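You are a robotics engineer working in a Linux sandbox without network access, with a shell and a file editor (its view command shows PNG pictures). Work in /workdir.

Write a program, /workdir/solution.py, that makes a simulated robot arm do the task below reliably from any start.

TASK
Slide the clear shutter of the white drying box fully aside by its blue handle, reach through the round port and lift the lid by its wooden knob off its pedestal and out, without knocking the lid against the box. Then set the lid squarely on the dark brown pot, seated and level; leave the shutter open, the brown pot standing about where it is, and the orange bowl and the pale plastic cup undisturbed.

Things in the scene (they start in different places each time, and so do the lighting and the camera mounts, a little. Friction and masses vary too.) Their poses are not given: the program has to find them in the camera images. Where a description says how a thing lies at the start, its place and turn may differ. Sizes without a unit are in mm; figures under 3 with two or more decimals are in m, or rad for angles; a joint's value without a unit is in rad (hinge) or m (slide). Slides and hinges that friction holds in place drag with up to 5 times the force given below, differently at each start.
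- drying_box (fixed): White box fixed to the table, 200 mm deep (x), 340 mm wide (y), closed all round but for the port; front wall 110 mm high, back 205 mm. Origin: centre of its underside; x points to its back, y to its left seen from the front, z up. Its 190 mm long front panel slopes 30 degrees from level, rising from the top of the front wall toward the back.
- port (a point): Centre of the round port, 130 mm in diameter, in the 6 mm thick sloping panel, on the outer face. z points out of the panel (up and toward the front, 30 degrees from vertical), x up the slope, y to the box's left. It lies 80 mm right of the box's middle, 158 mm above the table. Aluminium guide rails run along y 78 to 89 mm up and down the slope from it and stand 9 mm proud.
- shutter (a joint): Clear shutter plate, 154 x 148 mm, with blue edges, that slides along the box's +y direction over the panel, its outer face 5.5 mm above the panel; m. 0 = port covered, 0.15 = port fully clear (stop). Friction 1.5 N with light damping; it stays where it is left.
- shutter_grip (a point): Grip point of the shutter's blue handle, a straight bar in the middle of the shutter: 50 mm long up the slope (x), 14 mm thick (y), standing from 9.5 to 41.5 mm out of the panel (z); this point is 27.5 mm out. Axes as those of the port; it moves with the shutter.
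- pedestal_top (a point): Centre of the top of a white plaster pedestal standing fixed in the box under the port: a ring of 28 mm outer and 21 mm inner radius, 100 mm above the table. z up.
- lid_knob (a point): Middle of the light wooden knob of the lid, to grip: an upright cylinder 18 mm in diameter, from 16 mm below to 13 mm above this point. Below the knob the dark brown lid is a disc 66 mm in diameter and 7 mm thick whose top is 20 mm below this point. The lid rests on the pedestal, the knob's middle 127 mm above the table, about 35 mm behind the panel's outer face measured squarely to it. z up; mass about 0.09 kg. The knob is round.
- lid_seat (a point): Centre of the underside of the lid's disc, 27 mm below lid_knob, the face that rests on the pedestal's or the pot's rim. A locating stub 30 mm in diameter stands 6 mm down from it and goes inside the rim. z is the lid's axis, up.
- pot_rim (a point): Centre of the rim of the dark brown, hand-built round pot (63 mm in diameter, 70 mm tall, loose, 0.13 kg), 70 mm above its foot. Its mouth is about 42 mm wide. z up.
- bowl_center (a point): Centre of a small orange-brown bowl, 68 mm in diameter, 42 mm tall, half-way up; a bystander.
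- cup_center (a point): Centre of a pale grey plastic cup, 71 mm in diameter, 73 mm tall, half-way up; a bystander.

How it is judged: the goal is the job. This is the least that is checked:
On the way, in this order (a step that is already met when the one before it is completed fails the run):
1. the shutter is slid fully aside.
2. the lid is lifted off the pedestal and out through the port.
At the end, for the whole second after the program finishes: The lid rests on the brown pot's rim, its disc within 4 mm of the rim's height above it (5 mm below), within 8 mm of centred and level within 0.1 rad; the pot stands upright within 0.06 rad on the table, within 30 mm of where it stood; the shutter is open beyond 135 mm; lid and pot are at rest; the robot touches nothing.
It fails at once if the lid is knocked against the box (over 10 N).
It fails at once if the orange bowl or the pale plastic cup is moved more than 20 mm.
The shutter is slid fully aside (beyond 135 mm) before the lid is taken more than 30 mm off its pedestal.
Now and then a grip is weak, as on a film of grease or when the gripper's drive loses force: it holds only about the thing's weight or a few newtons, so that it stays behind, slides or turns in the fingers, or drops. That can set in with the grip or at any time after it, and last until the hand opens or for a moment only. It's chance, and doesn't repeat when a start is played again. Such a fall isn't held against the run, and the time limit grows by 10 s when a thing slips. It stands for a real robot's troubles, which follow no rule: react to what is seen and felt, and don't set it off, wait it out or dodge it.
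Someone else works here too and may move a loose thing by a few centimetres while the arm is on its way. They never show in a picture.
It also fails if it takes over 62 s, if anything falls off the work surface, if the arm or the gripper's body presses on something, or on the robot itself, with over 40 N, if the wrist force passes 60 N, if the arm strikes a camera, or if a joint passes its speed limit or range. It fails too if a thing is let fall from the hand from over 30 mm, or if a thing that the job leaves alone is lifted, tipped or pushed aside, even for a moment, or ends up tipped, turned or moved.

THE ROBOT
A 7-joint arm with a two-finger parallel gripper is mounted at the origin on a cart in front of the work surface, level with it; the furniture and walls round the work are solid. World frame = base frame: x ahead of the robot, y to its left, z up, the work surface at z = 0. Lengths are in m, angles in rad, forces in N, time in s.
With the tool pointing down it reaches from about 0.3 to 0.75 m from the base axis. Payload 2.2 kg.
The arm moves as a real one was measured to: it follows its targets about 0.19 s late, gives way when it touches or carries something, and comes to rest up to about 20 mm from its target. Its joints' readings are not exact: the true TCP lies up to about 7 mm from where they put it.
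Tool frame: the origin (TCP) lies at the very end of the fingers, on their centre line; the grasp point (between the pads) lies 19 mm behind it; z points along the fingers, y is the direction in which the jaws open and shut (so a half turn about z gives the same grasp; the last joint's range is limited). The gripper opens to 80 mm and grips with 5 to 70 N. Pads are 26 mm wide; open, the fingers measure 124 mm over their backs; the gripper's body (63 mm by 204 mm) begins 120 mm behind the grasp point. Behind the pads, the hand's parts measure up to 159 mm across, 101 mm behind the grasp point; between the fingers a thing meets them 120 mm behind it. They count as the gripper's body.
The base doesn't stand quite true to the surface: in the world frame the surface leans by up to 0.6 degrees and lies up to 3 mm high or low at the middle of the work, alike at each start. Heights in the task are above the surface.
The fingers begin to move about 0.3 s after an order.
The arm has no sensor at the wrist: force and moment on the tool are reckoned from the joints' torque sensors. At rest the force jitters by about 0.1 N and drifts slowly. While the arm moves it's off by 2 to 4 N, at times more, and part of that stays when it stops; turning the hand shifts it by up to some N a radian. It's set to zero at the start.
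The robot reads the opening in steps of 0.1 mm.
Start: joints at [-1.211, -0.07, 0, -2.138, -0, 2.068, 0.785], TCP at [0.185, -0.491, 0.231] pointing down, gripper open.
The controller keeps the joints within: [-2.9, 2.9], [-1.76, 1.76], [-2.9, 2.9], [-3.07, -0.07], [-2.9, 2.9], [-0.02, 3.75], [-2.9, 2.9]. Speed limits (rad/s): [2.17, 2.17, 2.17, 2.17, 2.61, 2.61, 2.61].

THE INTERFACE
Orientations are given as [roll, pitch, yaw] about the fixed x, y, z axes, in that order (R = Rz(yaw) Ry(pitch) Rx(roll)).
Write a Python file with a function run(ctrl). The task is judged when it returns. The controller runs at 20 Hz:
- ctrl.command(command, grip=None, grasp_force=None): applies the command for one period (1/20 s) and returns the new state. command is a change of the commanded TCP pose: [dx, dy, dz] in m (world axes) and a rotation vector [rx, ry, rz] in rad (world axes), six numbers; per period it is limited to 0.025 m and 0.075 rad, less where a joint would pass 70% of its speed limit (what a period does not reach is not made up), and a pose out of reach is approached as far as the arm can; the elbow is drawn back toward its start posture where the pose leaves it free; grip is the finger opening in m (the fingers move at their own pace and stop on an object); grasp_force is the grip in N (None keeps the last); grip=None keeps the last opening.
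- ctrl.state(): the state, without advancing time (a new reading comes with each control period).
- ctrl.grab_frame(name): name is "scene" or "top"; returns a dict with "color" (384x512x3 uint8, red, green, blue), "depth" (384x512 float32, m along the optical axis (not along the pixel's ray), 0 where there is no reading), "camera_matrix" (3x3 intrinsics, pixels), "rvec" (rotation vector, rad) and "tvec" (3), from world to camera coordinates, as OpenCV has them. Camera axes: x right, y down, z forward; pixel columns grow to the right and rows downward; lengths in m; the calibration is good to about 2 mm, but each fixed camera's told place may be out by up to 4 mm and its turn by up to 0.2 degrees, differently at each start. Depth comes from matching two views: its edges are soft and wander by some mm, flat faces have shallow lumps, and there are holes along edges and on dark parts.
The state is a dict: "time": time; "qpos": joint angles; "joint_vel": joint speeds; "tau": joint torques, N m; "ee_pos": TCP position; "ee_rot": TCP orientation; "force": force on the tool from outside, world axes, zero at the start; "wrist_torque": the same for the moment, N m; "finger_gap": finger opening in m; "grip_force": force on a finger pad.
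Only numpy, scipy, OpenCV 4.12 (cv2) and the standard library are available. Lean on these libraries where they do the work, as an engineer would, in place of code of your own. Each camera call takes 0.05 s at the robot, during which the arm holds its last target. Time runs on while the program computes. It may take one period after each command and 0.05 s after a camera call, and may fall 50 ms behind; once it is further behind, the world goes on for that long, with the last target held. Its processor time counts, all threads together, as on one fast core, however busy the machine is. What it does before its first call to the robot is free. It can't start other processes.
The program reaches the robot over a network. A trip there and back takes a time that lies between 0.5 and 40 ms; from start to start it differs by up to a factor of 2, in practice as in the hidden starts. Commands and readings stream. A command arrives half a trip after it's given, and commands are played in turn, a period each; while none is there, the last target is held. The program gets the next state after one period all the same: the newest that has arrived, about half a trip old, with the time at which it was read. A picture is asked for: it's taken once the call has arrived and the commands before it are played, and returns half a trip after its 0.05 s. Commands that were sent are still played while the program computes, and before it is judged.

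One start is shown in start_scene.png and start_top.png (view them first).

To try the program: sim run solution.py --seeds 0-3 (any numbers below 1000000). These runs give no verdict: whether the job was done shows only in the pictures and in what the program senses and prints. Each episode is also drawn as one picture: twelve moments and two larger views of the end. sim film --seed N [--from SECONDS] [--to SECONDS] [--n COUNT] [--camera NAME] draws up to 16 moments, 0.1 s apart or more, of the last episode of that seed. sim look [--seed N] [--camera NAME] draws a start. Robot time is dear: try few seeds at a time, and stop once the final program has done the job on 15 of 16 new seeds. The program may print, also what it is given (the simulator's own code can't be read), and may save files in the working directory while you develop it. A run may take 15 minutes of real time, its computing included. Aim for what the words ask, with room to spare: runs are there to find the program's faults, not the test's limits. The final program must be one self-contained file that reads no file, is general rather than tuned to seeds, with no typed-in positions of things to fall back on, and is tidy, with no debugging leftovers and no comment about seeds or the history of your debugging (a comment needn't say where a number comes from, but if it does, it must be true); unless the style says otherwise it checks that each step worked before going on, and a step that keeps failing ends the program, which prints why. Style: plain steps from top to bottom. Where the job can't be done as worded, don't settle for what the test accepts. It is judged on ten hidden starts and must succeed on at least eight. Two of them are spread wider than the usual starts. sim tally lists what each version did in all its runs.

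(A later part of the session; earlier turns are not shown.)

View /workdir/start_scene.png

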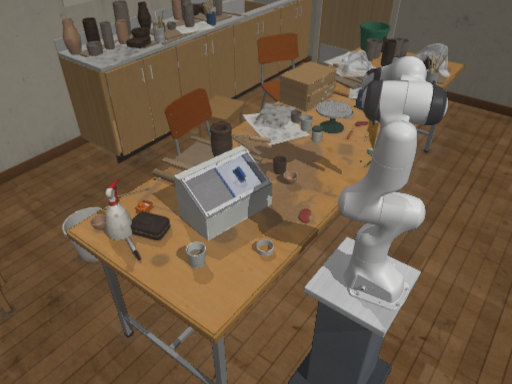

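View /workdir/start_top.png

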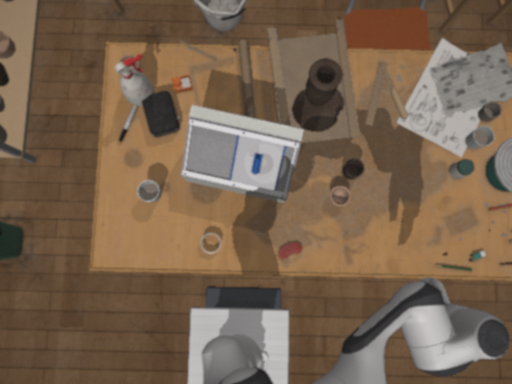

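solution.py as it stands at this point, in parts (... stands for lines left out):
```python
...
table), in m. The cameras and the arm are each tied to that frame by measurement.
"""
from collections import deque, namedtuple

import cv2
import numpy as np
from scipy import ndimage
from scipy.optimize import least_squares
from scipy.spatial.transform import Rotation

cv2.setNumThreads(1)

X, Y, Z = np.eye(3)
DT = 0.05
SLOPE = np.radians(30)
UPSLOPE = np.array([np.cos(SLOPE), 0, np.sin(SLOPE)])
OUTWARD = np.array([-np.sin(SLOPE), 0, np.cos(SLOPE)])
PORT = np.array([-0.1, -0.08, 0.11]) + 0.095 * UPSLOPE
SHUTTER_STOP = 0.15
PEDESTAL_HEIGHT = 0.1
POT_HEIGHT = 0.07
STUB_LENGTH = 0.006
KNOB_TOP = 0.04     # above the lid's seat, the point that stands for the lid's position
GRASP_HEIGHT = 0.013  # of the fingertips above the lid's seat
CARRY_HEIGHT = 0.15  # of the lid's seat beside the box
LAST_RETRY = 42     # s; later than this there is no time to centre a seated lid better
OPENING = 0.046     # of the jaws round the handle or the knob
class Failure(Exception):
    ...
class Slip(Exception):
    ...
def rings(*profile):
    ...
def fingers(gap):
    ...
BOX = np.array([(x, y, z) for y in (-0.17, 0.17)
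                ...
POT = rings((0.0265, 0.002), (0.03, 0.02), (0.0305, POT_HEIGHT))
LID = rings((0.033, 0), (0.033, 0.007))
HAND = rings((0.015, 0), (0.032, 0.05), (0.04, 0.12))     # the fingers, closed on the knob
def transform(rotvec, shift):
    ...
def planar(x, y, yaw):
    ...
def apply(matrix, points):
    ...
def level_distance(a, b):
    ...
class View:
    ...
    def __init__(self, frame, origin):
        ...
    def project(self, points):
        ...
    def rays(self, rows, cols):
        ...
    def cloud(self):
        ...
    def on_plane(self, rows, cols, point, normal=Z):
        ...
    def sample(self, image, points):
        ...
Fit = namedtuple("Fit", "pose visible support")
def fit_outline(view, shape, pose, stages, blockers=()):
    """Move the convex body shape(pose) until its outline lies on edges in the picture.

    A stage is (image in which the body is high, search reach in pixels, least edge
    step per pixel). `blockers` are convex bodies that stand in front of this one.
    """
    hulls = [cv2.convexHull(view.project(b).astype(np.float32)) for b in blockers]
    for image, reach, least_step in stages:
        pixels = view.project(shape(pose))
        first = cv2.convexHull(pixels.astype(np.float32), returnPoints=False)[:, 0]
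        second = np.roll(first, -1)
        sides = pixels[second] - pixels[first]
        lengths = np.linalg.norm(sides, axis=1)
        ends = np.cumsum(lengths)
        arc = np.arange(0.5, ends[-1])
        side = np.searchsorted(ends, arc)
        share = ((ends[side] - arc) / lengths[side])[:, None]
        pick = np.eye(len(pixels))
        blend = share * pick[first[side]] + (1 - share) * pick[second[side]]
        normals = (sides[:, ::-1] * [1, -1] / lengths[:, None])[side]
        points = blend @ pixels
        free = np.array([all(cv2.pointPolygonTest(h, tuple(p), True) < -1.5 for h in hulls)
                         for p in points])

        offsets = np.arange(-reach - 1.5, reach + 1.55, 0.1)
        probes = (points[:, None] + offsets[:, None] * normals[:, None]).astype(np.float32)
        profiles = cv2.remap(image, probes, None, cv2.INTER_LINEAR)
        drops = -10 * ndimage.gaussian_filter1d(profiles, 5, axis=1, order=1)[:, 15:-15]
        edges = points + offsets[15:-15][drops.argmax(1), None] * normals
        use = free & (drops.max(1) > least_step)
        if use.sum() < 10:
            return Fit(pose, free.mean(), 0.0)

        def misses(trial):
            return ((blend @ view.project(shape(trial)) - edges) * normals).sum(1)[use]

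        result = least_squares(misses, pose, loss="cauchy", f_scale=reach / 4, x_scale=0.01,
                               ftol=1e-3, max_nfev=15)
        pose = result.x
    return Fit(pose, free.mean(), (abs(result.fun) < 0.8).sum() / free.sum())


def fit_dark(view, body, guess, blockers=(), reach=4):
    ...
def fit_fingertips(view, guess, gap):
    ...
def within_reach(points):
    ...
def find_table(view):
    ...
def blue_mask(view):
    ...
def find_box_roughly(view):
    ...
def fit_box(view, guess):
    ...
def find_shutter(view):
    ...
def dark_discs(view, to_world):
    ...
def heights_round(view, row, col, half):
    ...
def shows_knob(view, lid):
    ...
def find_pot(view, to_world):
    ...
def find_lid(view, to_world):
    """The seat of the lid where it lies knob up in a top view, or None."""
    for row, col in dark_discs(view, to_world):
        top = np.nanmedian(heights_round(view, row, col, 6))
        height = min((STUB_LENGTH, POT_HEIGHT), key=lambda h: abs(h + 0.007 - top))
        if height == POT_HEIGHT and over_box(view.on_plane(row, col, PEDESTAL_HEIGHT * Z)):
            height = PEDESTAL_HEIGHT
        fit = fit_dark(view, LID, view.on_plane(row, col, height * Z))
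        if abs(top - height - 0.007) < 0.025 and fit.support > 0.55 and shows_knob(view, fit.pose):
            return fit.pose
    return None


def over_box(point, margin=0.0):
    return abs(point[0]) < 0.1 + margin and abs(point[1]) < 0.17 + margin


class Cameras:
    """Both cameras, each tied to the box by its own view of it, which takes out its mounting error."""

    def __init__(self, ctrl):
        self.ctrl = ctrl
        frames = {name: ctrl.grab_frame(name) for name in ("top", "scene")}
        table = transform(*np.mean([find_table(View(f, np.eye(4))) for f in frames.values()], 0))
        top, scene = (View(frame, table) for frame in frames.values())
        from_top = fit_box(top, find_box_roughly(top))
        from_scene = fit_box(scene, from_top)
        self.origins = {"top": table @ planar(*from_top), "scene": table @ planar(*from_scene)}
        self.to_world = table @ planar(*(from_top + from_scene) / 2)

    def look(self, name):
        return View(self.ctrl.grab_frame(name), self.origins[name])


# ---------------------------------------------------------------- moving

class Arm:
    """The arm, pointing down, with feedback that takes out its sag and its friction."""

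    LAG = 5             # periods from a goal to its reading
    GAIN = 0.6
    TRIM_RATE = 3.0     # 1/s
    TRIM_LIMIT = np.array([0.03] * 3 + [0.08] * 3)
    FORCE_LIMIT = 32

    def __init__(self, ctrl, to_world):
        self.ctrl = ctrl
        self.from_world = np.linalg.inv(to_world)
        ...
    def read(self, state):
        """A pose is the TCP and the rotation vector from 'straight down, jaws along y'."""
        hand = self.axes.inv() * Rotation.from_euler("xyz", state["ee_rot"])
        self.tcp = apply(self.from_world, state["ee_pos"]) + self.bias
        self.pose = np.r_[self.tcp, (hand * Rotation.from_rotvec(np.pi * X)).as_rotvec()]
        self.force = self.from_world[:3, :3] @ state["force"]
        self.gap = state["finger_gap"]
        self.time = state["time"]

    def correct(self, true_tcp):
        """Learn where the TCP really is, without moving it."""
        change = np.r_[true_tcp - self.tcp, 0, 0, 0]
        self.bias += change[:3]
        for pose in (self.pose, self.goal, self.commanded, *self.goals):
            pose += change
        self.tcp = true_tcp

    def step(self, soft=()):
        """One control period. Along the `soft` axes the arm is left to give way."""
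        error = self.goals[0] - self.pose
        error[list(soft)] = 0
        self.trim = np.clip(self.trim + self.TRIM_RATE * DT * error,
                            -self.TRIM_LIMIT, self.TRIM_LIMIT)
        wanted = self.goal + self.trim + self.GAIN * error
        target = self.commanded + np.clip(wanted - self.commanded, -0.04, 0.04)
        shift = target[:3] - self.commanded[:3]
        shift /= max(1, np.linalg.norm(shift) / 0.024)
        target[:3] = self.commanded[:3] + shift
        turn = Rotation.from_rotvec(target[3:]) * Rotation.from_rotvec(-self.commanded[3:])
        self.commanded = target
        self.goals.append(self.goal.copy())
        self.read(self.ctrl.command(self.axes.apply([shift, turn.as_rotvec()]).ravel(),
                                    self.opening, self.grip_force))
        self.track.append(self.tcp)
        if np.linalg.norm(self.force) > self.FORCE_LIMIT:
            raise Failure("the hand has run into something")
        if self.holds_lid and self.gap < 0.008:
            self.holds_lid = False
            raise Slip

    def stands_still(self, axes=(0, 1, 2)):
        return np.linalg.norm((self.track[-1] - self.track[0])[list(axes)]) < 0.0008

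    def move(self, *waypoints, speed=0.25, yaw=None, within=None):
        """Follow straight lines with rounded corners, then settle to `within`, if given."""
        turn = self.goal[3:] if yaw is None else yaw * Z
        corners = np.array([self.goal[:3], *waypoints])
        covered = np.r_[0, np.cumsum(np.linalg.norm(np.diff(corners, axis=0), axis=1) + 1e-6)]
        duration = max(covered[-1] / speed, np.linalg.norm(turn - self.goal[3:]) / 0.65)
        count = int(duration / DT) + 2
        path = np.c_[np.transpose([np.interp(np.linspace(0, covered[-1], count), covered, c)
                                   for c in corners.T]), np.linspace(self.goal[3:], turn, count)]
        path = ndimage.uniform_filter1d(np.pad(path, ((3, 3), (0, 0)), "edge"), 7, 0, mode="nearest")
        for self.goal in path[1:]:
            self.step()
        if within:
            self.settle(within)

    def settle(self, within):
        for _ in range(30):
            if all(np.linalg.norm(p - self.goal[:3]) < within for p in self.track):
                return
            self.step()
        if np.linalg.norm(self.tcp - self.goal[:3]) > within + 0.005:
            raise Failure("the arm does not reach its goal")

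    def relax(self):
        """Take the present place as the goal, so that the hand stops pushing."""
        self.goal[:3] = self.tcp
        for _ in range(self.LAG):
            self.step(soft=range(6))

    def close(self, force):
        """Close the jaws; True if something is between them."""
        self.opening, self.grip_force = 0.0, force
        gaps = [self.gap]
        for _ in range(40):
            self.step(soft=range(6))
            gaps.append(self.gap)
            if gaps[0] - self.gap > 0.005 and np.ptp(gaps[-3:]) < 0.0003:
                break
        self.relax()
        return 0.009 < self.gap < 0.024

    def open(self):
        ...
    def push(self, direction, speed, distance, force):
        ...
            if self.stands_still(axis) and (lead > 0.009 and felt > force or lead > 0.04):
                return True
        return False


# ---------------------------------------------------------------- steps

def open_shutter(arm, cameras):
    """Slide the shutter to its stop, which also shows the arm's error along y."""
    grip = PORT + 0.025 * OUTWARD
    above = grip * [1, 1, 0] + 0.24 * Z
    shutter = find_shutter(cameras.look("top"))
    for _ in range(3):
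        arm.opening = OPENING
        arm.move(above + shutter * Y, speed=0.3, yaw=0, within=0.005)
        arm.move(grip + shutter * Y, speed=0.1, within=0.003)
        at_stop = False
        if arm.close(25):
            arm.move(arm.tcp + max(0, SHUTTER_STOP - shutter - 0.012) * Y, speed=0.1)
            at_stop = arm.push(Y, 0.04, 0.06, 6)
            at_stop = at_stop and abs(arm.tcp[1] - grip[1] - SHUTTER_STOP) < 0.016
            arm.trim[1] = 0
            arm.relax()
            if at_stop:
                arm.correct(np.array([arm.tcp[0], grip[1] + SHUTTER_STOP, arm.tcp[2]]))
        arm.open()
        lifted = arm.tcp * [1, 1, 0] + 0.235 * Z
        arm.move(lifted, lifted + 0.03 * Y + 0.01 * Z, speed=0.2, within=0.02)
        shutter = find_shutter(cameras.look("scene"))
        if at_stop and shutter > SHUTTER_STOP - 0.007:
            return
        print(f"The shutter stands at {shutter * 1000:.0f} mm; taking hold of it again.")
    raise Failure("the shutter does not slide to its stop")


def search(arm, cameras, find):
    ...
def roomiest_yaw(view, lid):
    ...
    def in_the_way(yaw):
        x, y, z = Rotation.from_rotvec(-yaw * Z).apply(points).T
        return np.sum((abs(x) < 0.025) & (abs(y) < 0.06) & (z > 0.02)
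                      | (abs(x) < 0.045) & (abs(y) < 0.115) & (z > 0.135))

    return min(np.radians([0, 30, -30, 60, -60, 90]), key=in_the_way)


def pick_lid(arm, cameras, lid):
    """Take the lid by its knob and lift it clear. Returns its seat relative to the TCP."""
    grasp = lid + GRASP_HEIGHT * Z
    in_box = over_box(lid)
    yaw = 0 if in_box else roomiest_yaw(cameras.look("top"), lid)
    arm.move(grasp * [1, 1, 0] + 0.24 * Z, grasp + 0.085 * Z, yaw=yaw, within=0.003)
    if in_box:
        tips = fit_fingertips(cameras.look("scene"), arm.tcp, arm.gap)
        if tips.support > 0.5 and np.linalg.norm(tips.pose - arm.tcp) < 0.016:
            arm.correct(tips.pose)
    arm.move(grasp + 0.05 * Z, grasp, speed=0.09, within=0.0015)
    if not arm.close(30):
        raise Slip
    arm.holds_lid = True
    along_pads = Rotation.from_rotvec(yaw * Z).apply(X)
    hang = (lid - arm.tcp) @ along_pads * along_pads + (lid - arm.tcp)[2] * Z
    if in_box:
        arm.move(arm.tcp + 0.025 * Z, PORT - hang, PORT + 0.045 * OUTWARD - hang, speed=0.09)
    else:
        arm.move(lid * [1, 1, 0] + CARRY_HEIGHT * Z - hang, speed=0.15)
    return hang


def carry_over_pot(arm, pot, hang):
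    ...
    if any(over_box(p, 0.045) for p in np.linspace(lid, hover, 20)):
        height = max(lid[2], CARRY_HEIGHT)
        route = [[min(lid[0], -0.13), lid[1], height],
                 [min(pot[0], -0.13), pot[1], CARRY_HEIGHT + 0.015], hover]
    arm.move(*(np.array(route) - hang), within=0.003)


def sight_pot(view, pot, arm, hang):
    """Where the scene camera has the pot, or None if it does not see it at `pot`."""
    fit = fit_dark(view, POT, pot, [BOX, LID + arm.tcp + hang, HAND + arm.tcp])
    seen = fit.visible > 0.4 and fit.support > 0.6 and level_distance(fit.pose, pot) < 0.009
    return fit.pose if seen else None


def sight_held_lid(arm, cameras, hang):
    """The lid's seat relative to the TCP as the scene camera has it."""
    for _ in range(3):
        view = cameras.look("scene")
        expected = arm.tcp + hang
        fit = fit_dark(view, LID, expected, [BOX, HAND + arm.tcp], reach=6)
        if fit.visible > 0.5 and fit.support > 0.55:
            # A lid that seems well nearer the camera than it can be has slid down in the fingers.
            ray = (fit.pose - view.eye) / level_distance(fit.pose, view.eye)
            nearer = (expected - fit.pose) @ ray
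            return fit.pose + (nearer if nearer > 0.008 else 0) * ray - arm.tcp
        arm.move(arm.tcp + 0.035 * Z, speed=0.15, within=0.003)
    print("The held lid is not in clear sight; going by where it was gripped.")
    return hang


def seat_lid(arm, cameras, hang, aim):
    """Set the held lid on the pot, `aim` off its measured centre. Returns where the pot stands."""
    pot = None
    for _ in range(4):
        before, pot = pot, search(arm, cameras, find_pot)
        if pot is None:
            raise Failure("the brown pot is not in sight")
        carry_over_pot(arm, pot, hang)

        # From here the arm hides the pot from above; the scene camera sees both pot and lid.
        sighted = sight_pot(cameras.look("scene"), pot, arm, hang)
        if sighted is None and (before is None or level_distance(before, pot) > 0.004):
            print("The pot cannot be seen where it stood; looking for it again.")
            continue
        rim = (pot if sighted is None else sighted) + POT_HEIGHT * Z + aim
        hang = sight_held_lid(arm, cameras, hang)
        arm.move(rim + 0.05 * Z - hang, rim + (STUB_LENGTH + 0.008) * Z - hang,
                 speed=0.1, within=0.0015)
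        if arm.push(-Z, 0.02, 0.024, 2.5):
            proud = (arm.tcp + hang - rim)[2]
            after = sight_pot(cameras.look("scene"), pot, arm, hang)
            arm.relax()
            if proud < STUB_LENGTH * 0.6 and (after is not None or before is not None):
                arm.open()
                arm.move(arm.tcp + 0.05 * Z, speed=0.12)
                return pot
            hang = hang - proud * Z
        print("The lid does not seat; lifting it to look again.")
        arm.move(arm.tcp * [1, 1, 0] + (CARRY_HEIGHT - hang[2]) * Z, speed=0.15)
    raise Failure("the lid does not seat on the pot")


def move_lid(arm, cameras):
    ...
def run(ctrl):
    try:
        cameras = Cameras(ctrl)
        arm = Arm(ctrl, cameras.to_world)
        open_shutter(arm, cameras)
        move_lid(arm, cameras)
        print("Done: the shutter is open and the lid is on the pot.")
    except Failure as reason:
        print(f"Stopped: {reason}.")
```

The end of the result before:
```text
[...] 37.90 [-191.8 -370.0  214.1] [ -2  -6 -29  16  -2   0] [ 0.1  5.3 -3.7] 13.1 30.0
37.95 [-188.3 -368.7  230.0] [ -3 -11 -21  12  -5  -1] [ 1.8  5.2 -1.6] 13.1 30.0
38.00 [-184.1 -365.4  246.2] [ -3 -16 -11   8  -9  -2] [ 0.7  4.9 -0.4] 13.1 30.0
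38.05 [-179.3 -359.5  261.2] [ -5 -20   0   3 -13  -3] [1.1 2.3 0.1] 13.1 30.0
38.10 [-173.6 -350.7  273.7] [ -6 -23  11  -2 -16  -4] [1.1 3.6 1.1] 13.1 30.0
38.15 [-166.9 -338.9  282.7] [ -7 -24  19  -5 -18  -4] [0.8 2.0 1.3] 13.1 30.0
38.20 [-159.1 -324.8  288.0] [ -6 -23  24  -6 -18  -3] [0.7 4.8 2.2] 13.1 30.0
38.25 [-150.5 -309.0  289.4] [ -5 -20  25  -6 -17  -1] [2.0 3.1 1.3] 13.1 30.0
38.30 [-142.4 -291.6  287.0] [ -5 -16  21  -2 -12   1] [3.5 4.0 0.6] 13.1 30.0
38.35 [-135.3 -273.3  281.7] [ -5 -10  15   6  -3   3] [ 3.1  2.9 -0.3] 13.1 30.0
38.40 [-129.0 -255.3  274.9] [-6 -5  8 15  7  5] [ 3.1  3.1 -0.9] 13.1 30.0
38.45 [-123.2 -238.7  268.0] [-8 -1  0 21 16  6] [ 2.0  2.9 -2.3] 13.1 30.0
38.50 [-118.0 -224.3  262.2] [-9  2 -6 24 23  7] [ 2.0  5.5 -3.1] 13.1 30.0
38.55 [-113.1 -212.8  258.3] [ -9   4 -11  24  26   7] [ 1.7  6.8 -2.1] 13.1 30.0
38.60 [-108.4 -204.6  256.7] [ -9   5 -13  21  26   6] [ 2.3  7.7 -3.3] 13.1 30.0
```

```bash
cd /workdir; cat > t3.py <<'E'
from solution import *
import pickle
from scipy.signal import lfilter
np.set_printoptions(suppress=True,precision=2,linewidth=200,floatmode='fixed')
L,F=pickle.load(open('data/ex.pkl','rb'))
c=np.array([s['cmd'] for s in L]);p=np.array([s['ee_pos'] for s in L]);t=np.array([s['time'] for s in L])
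dc,dp=np.diff(c,axis=0),np.diff(p,axis=0)
ok=np.array([L[i]['tag'] in('go','down','lift','carry','small') and i>16 and t[i+1]-t[i-15]<.86 for i in range(len(dc))])
for ax in range(3):
    r=sorted((np.std((lfilter(np.r_[np.zeros(a),np.ones(n)/n],1,dc[:,ax])-dp[:,ax])[ok])*1e3,a,n) for a in range(8) for n in range(1,9));print(np.array(r[:4]).tolist())
class C:
    def __init__(s,F): s.F=iter(F)
    def grab_frame(s,n): return next(s.F)[2]
for tag in('0.01141','0.02046'):
    L,F=pickle.load(open(f'data/r{tag}.pkl','rb'));cam=Cameras(C(F))
    for n,t,f in F:
        if n=='top' and t>15:
            V=View(f,cam.origins[n]);l=find_lid(V,cam.to_world);q=find_pot(V,cam.to_world)
            if l is not None:
                u,v=V.project(l+.04*Z).round().astype(int);w=V.red[v-5:v+6,u-5:u+6];w=np.clip(w-.7*w.max(),0,None);r,cc=ndimage.center_of_mass(w)
                print(tag,round(t),l*1e3,fit_dark(V,LID,l,[rings((.032,-.07))+l]),V.on_plane(np.array(v-5+r),np.array(u-5+cc),.11*Z)*1e3,fit_dark(V,LID,l,[rings((.032,-.07))+l]).pose*1e3)
            elif q is not None: print('pot',q*1e3)
E
python3 t3.py
```

```text
[[0.43208558274776554, 2.0, 7.0], [0.43305696147658185, 3.0, 5.0], [0.4397928643243437, 4.0, 3.0], [0.44526187104696957, 2.0, 6.0]]
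[[0.2895170118223917, 4.0, 2.0], [0.2897864688850802, 3.0, 4.0], [0.29952965214649846, 2.0, 6.0], [0.30740150883167305, 4.0, 3.0]]
[[0.29013323696860877, 4.0, 3.0], [0.29430844392156885, 3.0, 5.0], [0.2950832215064749, 5.0, 1.0], [0.2979918996117408, 4.0, 4.0]]
pot [-169.98  374.13    0.00]
0.01141 30 [-170.55  371.26   70.00] Fit(pose=array([-0.17,  0.37,  0.07]), visible=np.float64(0.5757575757575758), support=np.float64(1.0)) [-170.17  375.82  110.00] [-170.72  373.23   70.00]
pot [-196.20 -377.23    0.00]
0.02046 30 [-197.34 -372.25   70.00] Fit(pose=array([-0.20, -0.37,  0.07]), visible=np.float64(0.5373134328358209), support=np.float64(1.0)) [-197.24 -372.49  110.00] [-197.05 -373.12   70.00]
0.02046 30 [-197.41 -372.03   70.00] Fit(pose=array([-0.20, -0.37,  0.07]), visible=np.float64(0.5373134328358209), support=np.float64(1.0)) [-197.18 -372.51  110.00] [-197.16 -373.18   70.00]
pot [-196.25 -377.20    0.00]
0.02046 49 [-196.78 -374.01   70.00] Fit(pose=array([-0.20, -0.37,  0.07]), visible=np.float64(0.5373134328358209), support=np.float64(1.0)) [-195.85 -376.64  110.00] [-196.39 -374.52   70.00]
```

```bash
cd /workdir; python3 - <<'E'
s=open('solution.py').read()
def rep(a,b):
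    global s
    assert s.count(a)==1,a
    s=s.replace(a,b)
def between(a,b,new):
    global s
    s=s[:s.index(a)]+new+s[s.index(b):]
rep('''    LAG = 5             # periods from a goal to its reading
    GAIN = 0.6
    TRIM_RATE = 3.0     # 1/s
''','''    LAG = 8             # a reading follows the mean of the goals given 4 to 8 periods before
    GAIN = 0.5
    TRIM_RATE = 3.0     # 1/s
    ERROR_LIMIT = np.array([0.005] * 3 + [0.02] * 3)
''')
rep('''        error = self.goals[0] - self.pose
''','''        due = np.mean(list(self.goals)[:5], 0)
        error = np.clip(due - self.pose, -self.ERROR_LIMIT, self.ERROR_LIMIT)
''')
rep('''        wanted = self.goal + self.trim + self.GAIN * error
        target = self.commanded + np.clip(wanted - self.commanded, -0.04, 0.04)
''','''        target = self.goal + self.trim + self.GAIN * error
''')
rep('''        self.goals.append(self.goal.copy())
        self.read(''','''        sent = self.time
        self.read(''')
rep('''        self.track.append(self.tcp)
''','''        self.goals.extend([self.goal.copy()] * max(1, int((self.time - sent) / DT + 0.25)))
        self.track.append(self.tcp)
''')
rep('''        for pose in (self.pose, self.goal, self.commanded, *self.goals):
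            pose += change
''','''        self.goals = deque((goal + change for goal in self.goals), self.LAG)
        for pose in (self.pose, self.goal, self.commanded):
            pose += change
''')
between("    def move(self","    def settle",'''    def move(self, *waypoints, speed=0.25, yaw=None, within=None):
        """Follow straight legs with rounded corners, then settle to `within`, if given.

        `speed` is one number or one for each leg.
        """
        turn = self.goal[3:] if yaw is None else yaw * Z
        corners = np.array([self.goal[:3], *waypoints])
        times = np.r_[0, np.cumsum(np.linalg.norm(np.diff(corners, axis=0), axis=1) / speed + 1e-6)]
        count = int(max(times[-1], np.linalg.norm(turn - self.goal[3:]) / 0.65) / DT) + 2
        path = np.c_[interp1d(times, corners, axis=0)(np.linspace(0, times[-1], count)),
                     np.linspace(self.goal[3:], turn, count)]
        path = np.pad(path, ((4, 4), (0, 0)), "edge")
        for goal in ndimage.uniform_filter1d(path, 9, axis=0, mode="nearest")[1:]:
            self.goal = goal
            self.step()
        if within:
            self.settle(within)

''')
rep("from scipy.optimize","from scipy.interpolate import interp1d\nfrom scipy.optimize")
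rep('''        for _ in range(self.LAG):
            self.step(soft=range(6))
''','''        self.goals.extend([self.goal.copy()] * self.LAG)
        for _ in range(4):
            self.step(soft=range(6))
''')
rep('''        self.gap = state["finger_gap"]
''','''        self.gap = state["finger_gap"]
        self.pad_force = state["grip_force"]
''')
rep('''True if something is between them.''','''True if they hold something firmly.''')
rep("return 0.009 < self.gap < 0.024","return 0.009 < self.gap < 0.024 and self.pad_force > force / 2")
rep('''        fit = fit_dark(view, LID, view.on_plane(row, col, height * Z))
''','''        fit = fit_dark(view, LID, view.on_plane(row, col, height * Z))
        if height == POT_HEIGHT:
            foot = rings((0.032, -POT_HEIGHT)) + fit.pose
            fit = fit_dark(view, LID, fit.pose, [foot], reach=2)
''')
rep("`blockers` are convex bodies that stand in front of this one.","`blockers` are convex bodies that hide or spoil part of the outline.")
between("def pick_lid","def sight_pot",'''def check_fingertips(arm, cameras, lid):
    """Show the shut fingers to the scene camera over the port, to learn the arm's error in x and z."""
    arm.opening = 0.0
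    arm.move(lid + 0.13 * Z + 0.03 * Y, lid + 0.095 * Z, within=0.006)
    for _ in range(3):
        while not arm.stands_still():
            arm.step(soft=range(6))
        tips = fit_fingertips(cameras.look("scene"), arm.tcp, arm.gap)
        if tips.support > 0.5 and np.linalg.norm(tips.pose - arm.tcp) < 0.018:
            arm.correct(tips.pose)
            break
        arm.move(arm.goal[:3] - 0.012 * X, within=0.006)
    else:
        print("The fingertips are not in clear sight; going by the joints' readings.")
    arm.open()


def grip_lid(arm, cameras, lid):
    """Take the lid by its knob. Returns its seat relative to the TCP."""
    grasp = lid + GRASP_HEIGHT * Z
    yaw = 0 if over_box(lid) else roomiest_yaw(cameras.look("top"), lid)
    if level_distance(arm.tcp, lid) > 0.02:
        arm.move(grasp * [1, 1, 0] + 0.25 * Z, grasp + 0.085 * Z, yaw=yaw)
    arm.move(grasp + 0.06 * Z, grasp + 0.015 * Z, grasp, speed=(0.07, 0.07, 0.035), within=0.0025)
    if not arm.close(30):
        raise Slip
    arm.holds_lid = True
    along_pads = Rotation.from_rotvec(yaw * Z).apply(X)
    return (lid - arm.tcp) @ along_pads * along_pads + (lid - arm.tcp)[2] * Z


def carry_over_pot(arm, pot, hang):
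    """Lift the lid, out through the port if need be, and bring it round the box above the pot."""
    lid, hover = arm.tcp + hang, pot + CARRY_HEIGHT * Z
    if over_box(lid) and lid[2] < PORT[2]:
        route = [lid + 0.04 * Z, PORT + [-0.017, 0, 0.02]]
    else:
        route = [np.array([lid[0], lid[1], max(lid[2], CARRY_HEIGHT)])]
    speeds = [0.09] * len(route)
    if any(over_box(p, 0.045) for p in np.linspace(route[-1], hover, 20)):
        route += [[min(p[0], -0.14), p[1], max(p[2], 0.17)] for p in (route[-1], hover)]
        speeds += [0.2, 0.25]
    arm.move(*(np.array([*route, hover]) - hang), speed=[*speeds, 0.2], within=0.005)


''')
between("def seat_lid","def run(",'''def locate_pot(arm, cameras):
    pot = search(arm, cameras, find_pot)
    if pot is None:
        raise Failure("the brown pot is not in sight")
    return pot


def seat_lid(arm, cameras, pot, hang, aim):
    """Set the held lid on the pot, `aim` off its measured centre. Returns where the pot stands."""
    confirmed = False
    for _ in range(4):
        carry_over_pot(arm, pot, hang)

        # From here the arm hides the pot from above, so the scene camera lines up lid and pot.
        sighted = sight_pot(cameras.look("scene"), pot, arm, hang)
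        if sighted is not None or confirmed:
            rim = (pot if sighted is None else sighted) + POT_HEIGHT * Z + aim
            hang = sight_held_lid(arm, cameras, hang)
            arm.move(*(rim - hang + height * Z for height in (0.065, 0.04, 0.01)),
                     speed=(0.08, 0.06, 0.03))
            landed = arm.push(-Z, 0.025, 0.028, 2.5)
            landed = landed and abs((arm.tcp + hang - rim)[2]) < 2 * STUB_LENGTH
            arm.relax()
            if landed and (confirmed or sight_pot(cameras.look("scene"), pot, arm, hang) is not None):
                arm.open()
                arm.move(arm.tcp + 0.05 * Z, speed=0.12)
                return pot

        print("The pot cannot be made out under the lid; looking for it again.")
        before, pot = pot, locate_pot(arm, cameras)
        confirmed = level_distance(before, pot) < 0.004
    raise Failure("the lid does not come to rest on the pot")


def move_lid(arm, cameras, lid, pot):
    """Pick and place the lid until it is seen to sit centred on the pot."""
    aim = np.zeros(3)
    for _ in range(4):
        try:
            hang = grip_lid(arm, cameras, lid)
            pot = seat_lid(arm, cameras, pot, hang, aim)
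            placed = True
        except Slip:
            print("The lid is not held; looking for it.")
            arm.open()
            placed = False
        lid = locate_lid(arm, cameras)
        if lid[2] == POT_HEIGHT:
            # Within 6 mm of the centre the stub is in the mouth and the disc lies flat on the rim.
            miss = level_distance(lid, pot)
            print(f"The lid lies {miss * 1000:.1f} mm from the pot's centre.")
            if miss < (0.005 if arm.time < LAST_RETRY else 0.0065):
                return
            if placed:
                aim -= 0.7 * np.clip(lid - pot, -0.008, 0.008) * [1, 1, 0]
    raise Failure("the lid is not seated on the pot after four tries")


''')
rep("def locate_pot(",'''def locate_lid(arm, cameras):
    lid = search(arm, cameras, find_lid)
    if lid is None:
        raise Failure("the lid is nowhere to be seen lying knob up")
    if over_box(lid) and lid[2] < PEDESTAL_HEIGHT:
        raise Failure("the lid lies on the box's floor, out of the fingers' reach")
    return lid


def locate_pot(''')
rep('''        open_shutter(arm, cameras)
        move_lid(arm, cameras)
''','''        pot = locate_pot(arm, cameras)
        open_shutter(arm, cameras)
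        lid = locate_lid(arm, cameras)
        check_fingertips(arm, cameras, lid)
        move_lid(arm, cameras, lid, pot)
''')
rep("nearer > 0.008","nearer > 0.006")
open('solution.py','w').write(s)
E
sed -i 's/pick_lid/grip_lid/' harness.txt; cat solution.py harness.txt > dev.py; sim run dev.py --seeds 2-7
```

```text
seed 2: stopped at 62.00 s: out of time (62.0 s, 0.23 s of it while the program computed)
  peaks (forces smoothed over 0.04 s; joint_speed as a share of its limit): {'wrist_N': 14.1, 'joint_speed': 0.32}
  printed:
    0.2 find_pot -> [-122.7 -261.0    0.0] tcp [-322.0 -545.7  237.8] gap 80.4
    0.2 find_shutter -> 13.3 tcp [-322.0 -545.7  237.8] gap 80.4
    5.5 close -> True tcp [-29.3 -74.3 180.4] gap 12.2
    8.1 push -> True tcp [-29.3  66.8 180.4] gap 12.3
    8.3 correct -> None tcp [-29.1  70.0 180.3] gap 12.3 bias [0.0 4.0 0.0]
    9.9 find_shutter -> 154.2 tcp [-28.2  89.3 247.7] gap 46.0
    9.9 find_lid -> [ -0.0 -73.3 100.0] tcp [-28.2  89.3 247.7] gap 46.0
    11.9 fit_fingertips -> [ -4.3 -70.7 191.5] vis 0.50 sup 1.00 tcp [ -0.4 -70.7 195.0] gap 0.4
    11.9 correct -> None tcp [ -4.3 -70.7 191.5] gap 0.4 bias [-3.9  4.0 -3.5]
    15.9 close -> True tcp [  0.9 -71.2 112.5] gap 14.9
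    15.9 grip_lid -> [ -0.9  -0.0 -12.5] tcp [  0.9 -71.2 112.5] gap 14.9
    19.1 sight_pot -> [-122.6 -258.3    0.0] tcp [-121.6 -263.8  158.9] gap 14.9
    19.1 sight_held_lid -> [  3.6   1.3 -12.5] tcp [-121.6 -263.8  158.9] gap 14.9
    22.2 push -> True tcp [-125.2 -259.5   81.7] gap 14.9
    22.4 sight_pot -> [-121.8 -259.5    0.0] tcp [-125.1 -259.5   81.7] gap 14.9
    24.0 find_lid -> None tcp [-121.0 -259.0  122.2] gap 46.0
    25.8 find_lid -> [-124.5 -256.0   70.0] tcp [-97.5 -97.3 269.6] gap 46.0
    31.9 close -> True tcp [-124.0 -255.9   83.6] gap 14.9
    31.9 grip_lid -> [ -0.0  -0.0 -13.6] tcp [-124.0 -255.9   83.6] gap 14.9
    33.5 sight_pot -> [-122.5 -258.3    0.0] tcp [-123.4 -260.2  162.0] gap 14.9
    33.5 sight_held_lid -> [  0.1   0.0 -13.6] tcp [-123.4 -260.2  162.0] gap 14.9
    36.5 push -> True tcp [-122.5 -259.5   83.6] gap 14.9
    36.7 sight_pot -> [-121.7 -259.5    0.0] tcp [-122.1 -259.8   83.6] gap 14.9
    38.3 find_lid -> None tcp [-119.3 -261.7  124.7] gap 46.0
    40.1 find_lid -> [-125.2 -258.2   70.0] tcp [-95.0 -97.1 269.8] gap 46.0
    47.0 close -> True tcp [-124.7 -257.9   83.5] gap 14.9
    47.0 grip_lid -> [ -0.3   0.1 -13.5] tcp [-124.7 -257.9   83.5] gap 14.9
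    48.6 sight_pot -> [-121.9 -259.0    0.0] tcp [-123.4 -260.7  161.5] gap 14.9
    48.6 sight_held_lid -> [  4.1   1.0 -13.5] tcp [-123.4 -260.7  161.5] gap 14.9
    51.7 push -> True tcp [-125.1 -260.3   83.4] gap 14.9
    51.9 sight_pot -> [-121.7 -259.5    0.0] tcp [-124.9 -260.4   83.4] gap 14.9
    53.5 find_lid -> None tcp [-121.4 -260.9  124.1] gap 46.0
    55.3 find_lid -> [-124.0 -257.9   70.0] tcp [-97.3 -96.8 269.8] gap 46.0
    held: grip min 30.0 gap 14.9..14.9
    log 0.00716
seed 3: ran (57.76 s, 0.31 s of it while the program computed)
  peaks (forces smoothed over 0.04 s; joint_speed as a share of its limit): {'wrist_N': 16.18, 'joint_speed': 0.33}
  printed:
    0.2 find_pot -> [  5.6 325.3   0.0] tcp [-414.5 -460.2  238.6] gap 80.4
    0.2 find_shutter -> 11.6 tcp [-414.5 -460.2  238.6] gap 80.4
    5.5 close -> True tcp [-29.6 -67.0 180.7] gap 12.2
    8.3 push -> True tcp [-29.7  74.9 181.0] gap 12.4
    8.5 correct -> None tcp [-29.7  70.0 181.0] gap 12.4 bias [ 0.0 -4.0  0.0]
    10.1 find_shutter -> 152.5 tcp [-29.1  89.2 247.0] gap 46.0
    10.1 find_lid -> [-12.3 -80.7 100.0] tcp [-29.1  89.2 247.0] gap 46.0
    12.1 fit_fingertips -> [-10.5 -80.2 192.0] vis 0.49 sup 1.00 tcp [-10.6 -80.2 194.9] gap 0.4
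    12.1 correct -> None tcp [-10.5 -80.2 192.0] gap 0.4 bias [ 0.1 -4.0 -2.9]
    15.9 close -> False tcp [-11.9 -80.7 113.6] gap 16.1
    The lid is not held; looking for it.
    16.6 find_lid -> None tcp [-11.8 -80.3 113.6] gap 42.4
    18.4 find_lid -> [-12.2 -79.7 100.0] tcp [-41.3 116.3 269.6] gap 46.0
    23.2 close -> True tcp [-12.3 -79.2 112.6] gap 13.6
    23.2 grip_lid -> [  0.1   0.0 -12.6] tcp [-12.3 -79.2 112.6] gap 13.6
    27.9 sight_pot -> [  5.2 328.5   0.0] tcp [  7.7 328.2 162.0] gap 13.6
    27.9 sight_held_lid -> [  5.6  -2.7 -12.6] tcp [  7.7 328.2 162.0] gap 13.6
    30.9 push -> True tcp [ -0.0 331.1  83.8] gap 13.6
    31.1 sight_pot -> [  1.8 331.5   0.0] tcp [  0.1 331.2  84.0] gap 13.6
    32.6 find_lid -> None tcp [  3.2 332.4 125.9] gap 46.0
    34.6 find_lid -> [  2.6 326.7  70.0] tcp [-207.6  429.2  273.6] gap 46.0
    39.8 close -> True tcp [  2.1 327.4  82.8] gap 13.8
    39.8 grip_lid -> [  0.5   0.0 -12.8] tcp [  2.1 327.4  82.8] gap 13.8
    41.4 sight_pot -> [  5.2 328.6   0.0] tcp [  3.9 326.5 160.3] gap 13.8
    41.4 sight_held_lid -> [  4.3  -3.0 -12.8] tcp [  3.9 326.5 160.3] gap 13.8
    44.5 push -> True tcp [  1.3 331.7  82.7] gap 13.8
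    44.7 sight_pot -> [  4.5 329.2   0.0] tcp [  1.5 331.7  82.7] gap 13.8
    46.3 find_lid -> None tcp [  4.0 333.6 124.9] gap 46.0
    48.2 find_lid -> [  2.1 327.4  70.0] tcp [-208.3  429.6  273.6] gap 46.0
    53.6 close -> False tcp [  1.9 328.1  82.9] gap 16.8
    The lid is not held; looking for it.
    54.2 find_lid -> None tcp [  1.5 329.0  82.9] gap 38.3
    56.3 find_lid -> [  2.0 324.4  70.0] tcp [-206.6  427.5  273.5] gap 46.0
    Stopped: the lid is not seated on the pot after four tries.
    held: grip min 30.4 gap 13.6..13.8
    log 0.01397
seed 4: stopped at 62.00 s: out of time (62.0 s, 0.23 s of it while the program computed)
  peaks (forces smoothed over 0.04 s; joint_speed as a share of its limit): {'wrist_N': 16.03, 'joint_speed': 0.3}
  printed:
    0.2 find_pot -> [-212.2  322.2    0.0] tcp [-355.2 -566.3  238.6] gap 80.4
    0.2 find_shutter -> 11.1 tcp [-355.2 -566.3  238.6] gap 80.4
    5.5 close -> True tcp [-29.4 -69.8 179.8] gap 12.2
    8.3 push -> True tcp [-29.6  72.2 180.0] gap 12.3
    8.5 correct -> None tcp [-29.4  70.0 180.0] gap 12.3 bias [ 0.0 -1.3  0.0]
    10.1 find_shutter -> 154.0 tcp [-29.3  90.2 247.9] gap 46.0
    10.1 find_lid -> [  0.1 -81.6 100.0] tcp [-29.3  90.2 247.9] gap 46.0
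    12.0 fit_fingertips -> [ -5.2 -77.7 192.3] vis 0.51 sup 1.00 tcp [ -0.7 -77.7 195.4] gap 0.4
    12.0 correct -> None tcp [ -5.2 -77.7 192.3] gap 0.4 bias [-4.5 -1.3 -3.2]
    15.8 close -> True tcp [  0.6 -81.5 113.8] gap 14.9
    15.8 grip_lid -> [ -0.5  -0.0 -13.8] tcp [  0.6 -81.5 113.8] gap 14.9
    19.8 sight_pot -> [-211.3  322.8    0.0] tcp [-210.3  318.8  161.1] gap 14.9
    19.8 sight_held_lid -> [  7.6  -3.2 -13.8] tcp [-210.3  318.8  161.1] gap 14.9
    22.9 push -> True tcp [-218.8  326.1   83.8] gap 14.9
    23.1 sight_pot -> [-210.9  323.0    0.0] tcp [-218.7  326.2   83.9] gap 14.9
    24.7 find_lid -> None tcp [-216.3  328.4  125.4] gap 46.0
    26.5 find_lid -> [-214.8  320.0   70.0] tcp [-408.7  388.2  272.6] gap 46.0
    31.4 close -> True tcp [-215.3  320.4   82.9] gap 14.9
    31.4 grip_lid -> [  0.5   0.0 -12.9] tcp [-215.3  320.4   82.9] gap 14.9
    33.1 sight_pot -> [-211.0  322.9    0.0] tcp [-214.6  322.7  161.0] gap 14.9
    33.1 sight_held_lid -> [  2.5  -3.3 -12.9] tcp [-214.6  322.7  161.0] gap 14.9
    36.1 push -> True tcp [-213.1  326.4   83.0] gap 14.9
    36.3 sight_pot -> [-210.9  322.8    0.0] tcp [-213.0  326.4   83.0] gap 14.9
    37.9 find_lid -> None tcp [-211.3  329.1  124.9] gap 46.0
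    39.8 find_lid -> [-213.7  320.7   70.0] tcp [-407.7  386.3  272.9] gap 46.0
    44.7 close -> True tcp [-214.2  321.1   83.0] gap 13.5
    44.7 grip_lid -> [  0.5   0.0 -13.0] tcp [-214.2  321.1   83.0] gap 13.5
    46.2 sight_pot -> [-211.1  322.9    0.0] tcp [-214.3  322.5  160.0] gap 13.5
    46.2 sight_held_lid -> [  3.5  -3.7 -13.0] tcp [-214.3  322.5  160.0] gap 13.5
    49.3 push -> True tcp [-214.1  326.7   82.6] gap 13.5
    49.5 sight_pot -> [-210.9  322.8    0.0] tcp [-213.9  326.9   82.6] gap 13.5
    51.1 find_lid -> None tcp [-212.3  329.5  124.5] gap 46.0
    53.0 find_lid -> [-213.8  321.0   70.0] tcp [-409.5  387.3  272.8] gap 46.0
    58.0 close -> True tcp [-214.3  321.5   83.0] gap 13.5
    58.0 grip_lid -> [  0.5   0.0 -13.0] tcp [-214.3  321.5   83.0] gap 13.5
    59.5 sight_pot -> [-211.0  322.9    0.0] tcp [-214.3  322.5  160.0] gap 13.5
    59.5 sight_held_lid -> [  3.5  -3.8 -13.0] tcp [-214.3  322.5  160.0] gap 13.5
    held: grip min 30.0 gap 13.5..14.9
    log 0.01637
seed 5: stopped at 62.00 s: out of time (62.0 s, 0.34 s of it while the program computed)
  peaks (forces smoothed over 0.04 s; joint_speed as a share of its limit): {'wrist_N': 11.07, 'joint_speed': 0.32}
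  printed:
    0.2 find_pot -> [-220.4 -322.1    0.0] tcp [-395.9 -557.4  239.3] gap 80.4
    0.2 find_shutter -> 10.3 tcp [-395.9 -557.4  239.3] gap 80.4
    5.7 close -> True tcp [-29.6 -71.1 180.2] gap 12.2
    8.3 push -> True tcp [-29.6  71.8 180.5] gap 12.4
    8.5 correct -> None tcp [-29.5  70.0 180.4] gap 12.3 bias [ 0.0 -1.0  0.0]
    10.1 find_shutter -> 153.5 tcp [-28.4  87.5 246.8] gap 46.0
    10.1 find_lid -> [-10.8 -81.9 100.0] tcp [-28.4  87.5 246.8] gap 46.0
    12.3 fit_fingertips -> [-11.7 -81.3 192.8] vis 0.50 sup 1.00 tcp [-11.4 -81.3 196.3] gap 0.4
    12.3 correct -> None tcp [-11.7 -81.3 192.8] gap 0.4 bias [-0.3 -1.0 -3.5]
    16.2 close -> True tcp [-10.8 -81.8 114.0] gap 14.9
    16.2 grip_lid -> [ -0.1  -0.0 -14.0] tcp [-10.8 -81.8 114.0] gap 14.9
    19.9 sight_pot -> [-221.5 -324.7    0.0] tcp [-219.9 -323.8  163.9] gap 14.9
    19.9 sight_held_lid -> [  5.7  -4.8 -14.0] tcp [-219.9 -323.8  163.9] gap 14.9
    22.9 push -> True tcp [-226.4 -319.9   83.1] gap 14.9
    23.1 sight_pot -> [-220.2 -327.1    0.0] tcp [-226.1 -320.1   83.1] gap 14.9
    24.7 find_lid -> None tcp [-222.5 -320.7  124.2] gap 46.0
    26.4 find_lid -> [-223.0 -318.9   70.0] tcp [-172.3 -176.3  270.3] gap 46.0
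    32.6 close -> True tcp [-222.8 -319.1   83.7] gap 14.9
    32.6 grip_lid -> [  0.0   0.2 -13.7] tcp [-222.8 -319.1   83.7] gap 14.9
    34.2 sight_pot -> [-221.7 -324.6    0.0] tcp [-220.0 -320.4  162.0] gap 14.9
    34.2 sight_held_lid -> [  2.7  -4.4 -13.7] tcp [-220.0 -320.4  162.0] gap 14.9
    37.3 push -> True tcp [-225.0 -321.4   83.4] gap 14.9
    37.5 sight_pot -> [-220.3 -327.4    0.0] tcp [-224.8 -321.7   83.4] gap 14.9
    39.1 find_lid -> None tcp [-221.9 -323.3  124.7] gap 46.0
    40.8 find_lid -> [-223.7 -319.9   70.0] tcp [-170.6 -177.1  270.3] gap 46.0
    45.5 close -> True tcp [-223.9 -321.1   83.6] gap 14.9
    45.5 grip_lid -> [  0.6   1.0 -13.6] tcp [-223.9 -321.1   83.6] gap 14.9
    47.1 sight_pot -> [-221.8 -324.5    0.0] tcp [-221.6 -322.8  161.4] gap 14.9
    47.1 sight_held_lid -> [  2.4  -4.4 -13.6] tcp [-221.6 -322.8  161.4] gap 14.9
    50.2 push -> True tcp [-224.1 -320.1   83.4] gap 14.9
    50.4 sight_pot -> [-220.3 -327.4    0.0] tcp [-223.9 -320.3   83.5] gap 14.9
    52.0 find_lid -> None tcp [-220.4 -321.0  124.6] gap 46.0
    53.6 find_lid -> [-223.7 -319.8   70.0] tcp [-170.3 -173.9  270.4] gap 46.0
    58.4 close -> True tcp [-223.5 -320.3   83.6] gap 14.9
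    58.4 grip_lid -> [  0.2   0.3 -13.6] tcp [-223.5 -320.3   83.6] gap 14.9
    60.0 sight_pot -> [-221.7 -324.7    0.0] tcp [-220.4 -321.0  161.9] gap 14.9
    60.0 sight_held_lid -> [  2.2  -4.6 -13.6] tcp [-220.4 -321.0  161.9] gap 14.9
    held: grip min 30.0 gap 14.9..14.9
    log 0.01577
seed 6: stopped at 62.00 s: out of time (62.0 s, 0.22 s of it while the program computed)
  peaks (forces smoothed over 0.04 s; joint_speed as a share of its limit): {'wrist_N': 14.82, 'joint_speed': 0.32}
  printed:
    0.2 find_pot -> [-83.6 371.2   0.0] tcp [-400.5 -505.6  236.0] gap 80.4
    0.2 find_shutter -> 0.9 tcp [-400.5 -505.6  236.0] gap 80.4
    5.4 close -> True tcp [-29.8 -80.4 180.3] gap 12.2
    8.2 push -> True tcp [-29.7  71.6 180.7] gap 12.3
    8.4 correct -> None tcp [-29.6  70.0 180.7] gap 12.3 bias [ 0.0 -0.7  0.0]
    10.0 find_shutter -> 153.8 tcp [-29.5  89.7 247.2] gap 46.0
    10.0 find_lid -> [  7.4 -76.7 100.0] tcp [-29.5  89.7 247.2] gap 46.0
    12.0 fit_fingertips -> [ 10.6 -74.8 196.5] vis 0.42 sup 1.00 tcp [ 10.5 -74.8 195.8] gap 0.4
    12.0 correct -> None tcp [ 10.6 -74.8 196.5] gap 0.4 bias [ 0.2 -0.7  0.7]
    17.2 close -> True tcp [ 10.1 -72.7 110.5] gap 15.5
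    17.2 grip_lid -> [ -2.7  -0.0 -10.5] tcp [ 10.1 -72.7 110.5] gap 15.5
    22.7 sight_pot -> [-82.8 370.4   0.0] tcp [-79.7 372.5 160.8] gap 15.5
    22.7 sight_held_lid -> [  1.0  -3.4 -10.5] tcp [-79.7 372.5 160.8] gap 15.5
    25.7 push -> True tcp [-83.2 373.9  82.5] gap 15.5
    25.9 sight_pot -> [-82.3 370.4   0.0] tcp [-83.2 374.0  82.5] gap 15.5
    27.5 find_lid -> None tcp [-80.2 375.4 124.2] gap 46.0
    29.4 find_lid -> [-82.3 369.4  70.0] tcp [-311.0  428.7  273.7] gap 46.0
    34.5 close -> True tcp [-82.8 370.0  82.8] gap 15.3
    34.5 grip_lid -> [  0.5   0.0 -12.8] tcp [-82.8 370.0  82.8] gap 15.3
    36.1 sight_pot -> [-82.7 370.3   0.0] tcp [-84.6 371.7 159.0] gap 15.3
    36.1 sight_held_lid -> [  5.3  -4.9 -12.8] tcp [-84.6 371.7 159.0] gap 15.3
    39.1 push -> True tcp [-87.5 375.3  82.8] gap 15.3
    39.3 sight_pot -> [-82.4 370.2   0.0] tcp [-87.4 375.3  82.8] gap 15.3
    40.9 find_lid -> None tcp [-85.1 377.5 124.7] gap 46.0
    42.9 find_lid -> [-86.2 370.4  70.0] tcp [-315.2  430.9  273.7] gap 46.0
    48.0 close -> True tcp [-86.8 371.1  82.8] gap 15.3
    48.0 grip_lid -> [  0.6   0.0 -12.8] tcp [-86.8 371.1  82.8] gap 15.3
    49.7 sight_pot -> [-82.7 370.2   0.0] tcp [-84.9 371.2 160.4] gap 15.3
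    49.7 sight_held_lid -> [  5.1  -4.6 -12.8] tcp [-84.9 371.2 160.4] gap 15.3
    52.8 push -> True tcp [-87.4 374.9  82.7] gap 15.3
    53.0 sight_pot -> [-82.4 370.1   0.0] tcp [-87.3 374.9  82.8] gap 15.3
    54.5 find_lid -> None tcp [-85.0 377.1 124.7] gap 46.0
    56.5 find_lid -> [-86.6 369.9  70.0] tcp [-314.7  430.7  273.8] gap 46.0
    61.6 close -> True tcp [-87.2 370.6  82.8] gap 15.3
    61.6 grip_lid -> [  0.6   0.0 -12.8] tcp [-87.2 370.6  82.8] gap 15.3
    held: grip min 28.1 gap 15.3..15.5
    log 0.04176
seed 7: stopped at 62.00 s: out of time (62.0 s, 0.07 s of it while the program computed)
  peaks (forces smoothed over 0.04 s; joint_speed as a share of its limit): {'wrist_N': 10.33, 'joint_speed': 0.35}
  printed:
    0.2 find_pot -> [  30.4 -354.5    0.0] tcp [-365.8 -574.0  238.9] gap 80.4
    0.2 find_shutter -> 6.5 tcp [-365.8 -574.0  238.9] gap 80.4
    5.6 close -> True tcp [-29.6 -74.9 180.3] gap 12.1
    8.1 push -> True tcp [-29.4  70.3 180.4] gap 12.2
    8.3 correct -> None tcp [-29.3  70.0 180.3] gap 12.2 bias [0.0 0.4 0.0]
    9.9 find_shutter -> 155.5 tcp [-27.8  86.8 247.8] gap 46.0
    9.9 find_lid -> [-10.4 -70.7 100.0] tcp [-27.8  86.8 247.8] gap 46.0
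    12.1 fit_fingertips -> [-16.1 -70.7 194.0] vis 0.51 sup 1.00 tcp [-11.7 -70.7 197.3] gap 0.4
    12.1 correct -> None tcp [-16.1 -70.7 194.0] gap 0.4 bias [-4.4  0.4 -3.3]
    16.0 close -> True tcp [-10.2 -70.9 113.8] gap 14.9
    16.0 grip_lid -> [ -0.2  -0.0 -13.8] tcp [-10.2 -70.9 113.8] gap 14.9
    20.3 sight_pot -> [  30.2 -353.9    0.0] tcp [  33.7 -355.5  161.9] gap 14.9
    20.3 sight_held_lid -> [  9.6   1.4 -13.8] tcp [  33.7 -355.5  161.9] gap 14.9
    23.4 push -> True tcp [  21.4 -355.2   84.1] gap 14.9
    23.6 sight_pot -> [  30.3 -353.7    0.0] tcp [  21.7 -355.4   84.2] gap 14.9
    25.2 find_lid -> None tcp [  25.6 -356.3  125.8] gap 46.0
    27.1 find_lid -> [  27.6 -352.8   70.0] tcp [ -58.1 -126.7  273.2] gap 46.0
    32.3 close -> True tcp [  28.0 -351.2   82.6] gap 14.9
    32.3 grip_lid -> [  0.4  -0.2 -12.6] tcp [  28.0 -351.2   82.6] gap 14.9
    34.0 sight_pot -> [  30.4 -354.1    0.0] tcp [  29.0 -354.0  160.7] gap 14.9
    34.0 sight_held_lid -> [  4.2  -1.6 -12.6] tcp [  29.0 -354.0  160.7] gap 14.9
    37.0 push -> True tcp [  26.4 -352.7   82.5] gap 14.9
    37.2 sight_pot -> [  31.3 -354.9    0.0] tcp [  26.5 -352.7   82.5] gap 14.9
    38.8 find_lid -> None tcp [  29.7 -353.8  124.8] gap 46.0
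    40.8 find_lid -> [  27.8 -352.4   70.0] tcp [ -57.9 -124.3  273.1] gap 46.0
    45.9 close -> True tcp [  27.7 -352.2   82.7] gap 14.9
    45.9 grip_lid -> [  0.2   0.0 -12.7] tcp [  27.7 -352.2   82.7] gap 14.9
    47.6 sight_pot -> [  29.9 -353.8    0.0] tcp [  29.6 -353.1  160.9] gap 14.9
    47.6 sight_held_lid -> [  3.7   0.5 -12.7] tcp [  29.6 -353.1  160.9] gap 14.9
    50.6 push -> True tcp [  26.4 -354.9   82.5] gap 14.9
    50.9 sight_pot -> [  30.6 -354.2    0.0] tcp [  26.5 -354.9   82.6] gap 14.9
    52.5 find_lid -> None tcp [  29.9 -355.3  124.9] gap 46.0
    54.4 find_lid -> [  27.2 -353.0   70.0] tcp [ -58.2 -124.5  273.1] gap 46.0
    59.6 close -> True tcp [  27.6 -351.4   82.6] gap 14.9
    59.6 grip_lid -> [  0.4  -0.2 -12.6] tcp [  27.6 -351.4   82.6] gap 14.9
    61.2 sight_pot -> [  30.4 -354.3    0.0] tcp [  28.9 -354.0  160.8] gap 14.9
    61.2 sight_held_lid -> [  3.2  -0.7 -12.6] tcp [  28.9 -354.0  160.8] gap 14.9
    held: grip min 30.0 gap 14.9..14.9
    log 0.03929
seed 2 drawn, picture: /workdir/pics/film_17_2.png
seed 3 drawn, picture: /workdir/pics/film_17_3.png
seed 4 drawn, picture: /workdir/pics/film_17_4.png
seed 5 drawn, picture: /workdir/pics/film_17_5.png
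seed 6 drawn, picture: /workdir/pics/film_17_6.png
seed 7 drawn, picture: /workdir/pics/film_17_7.png
6 run
```

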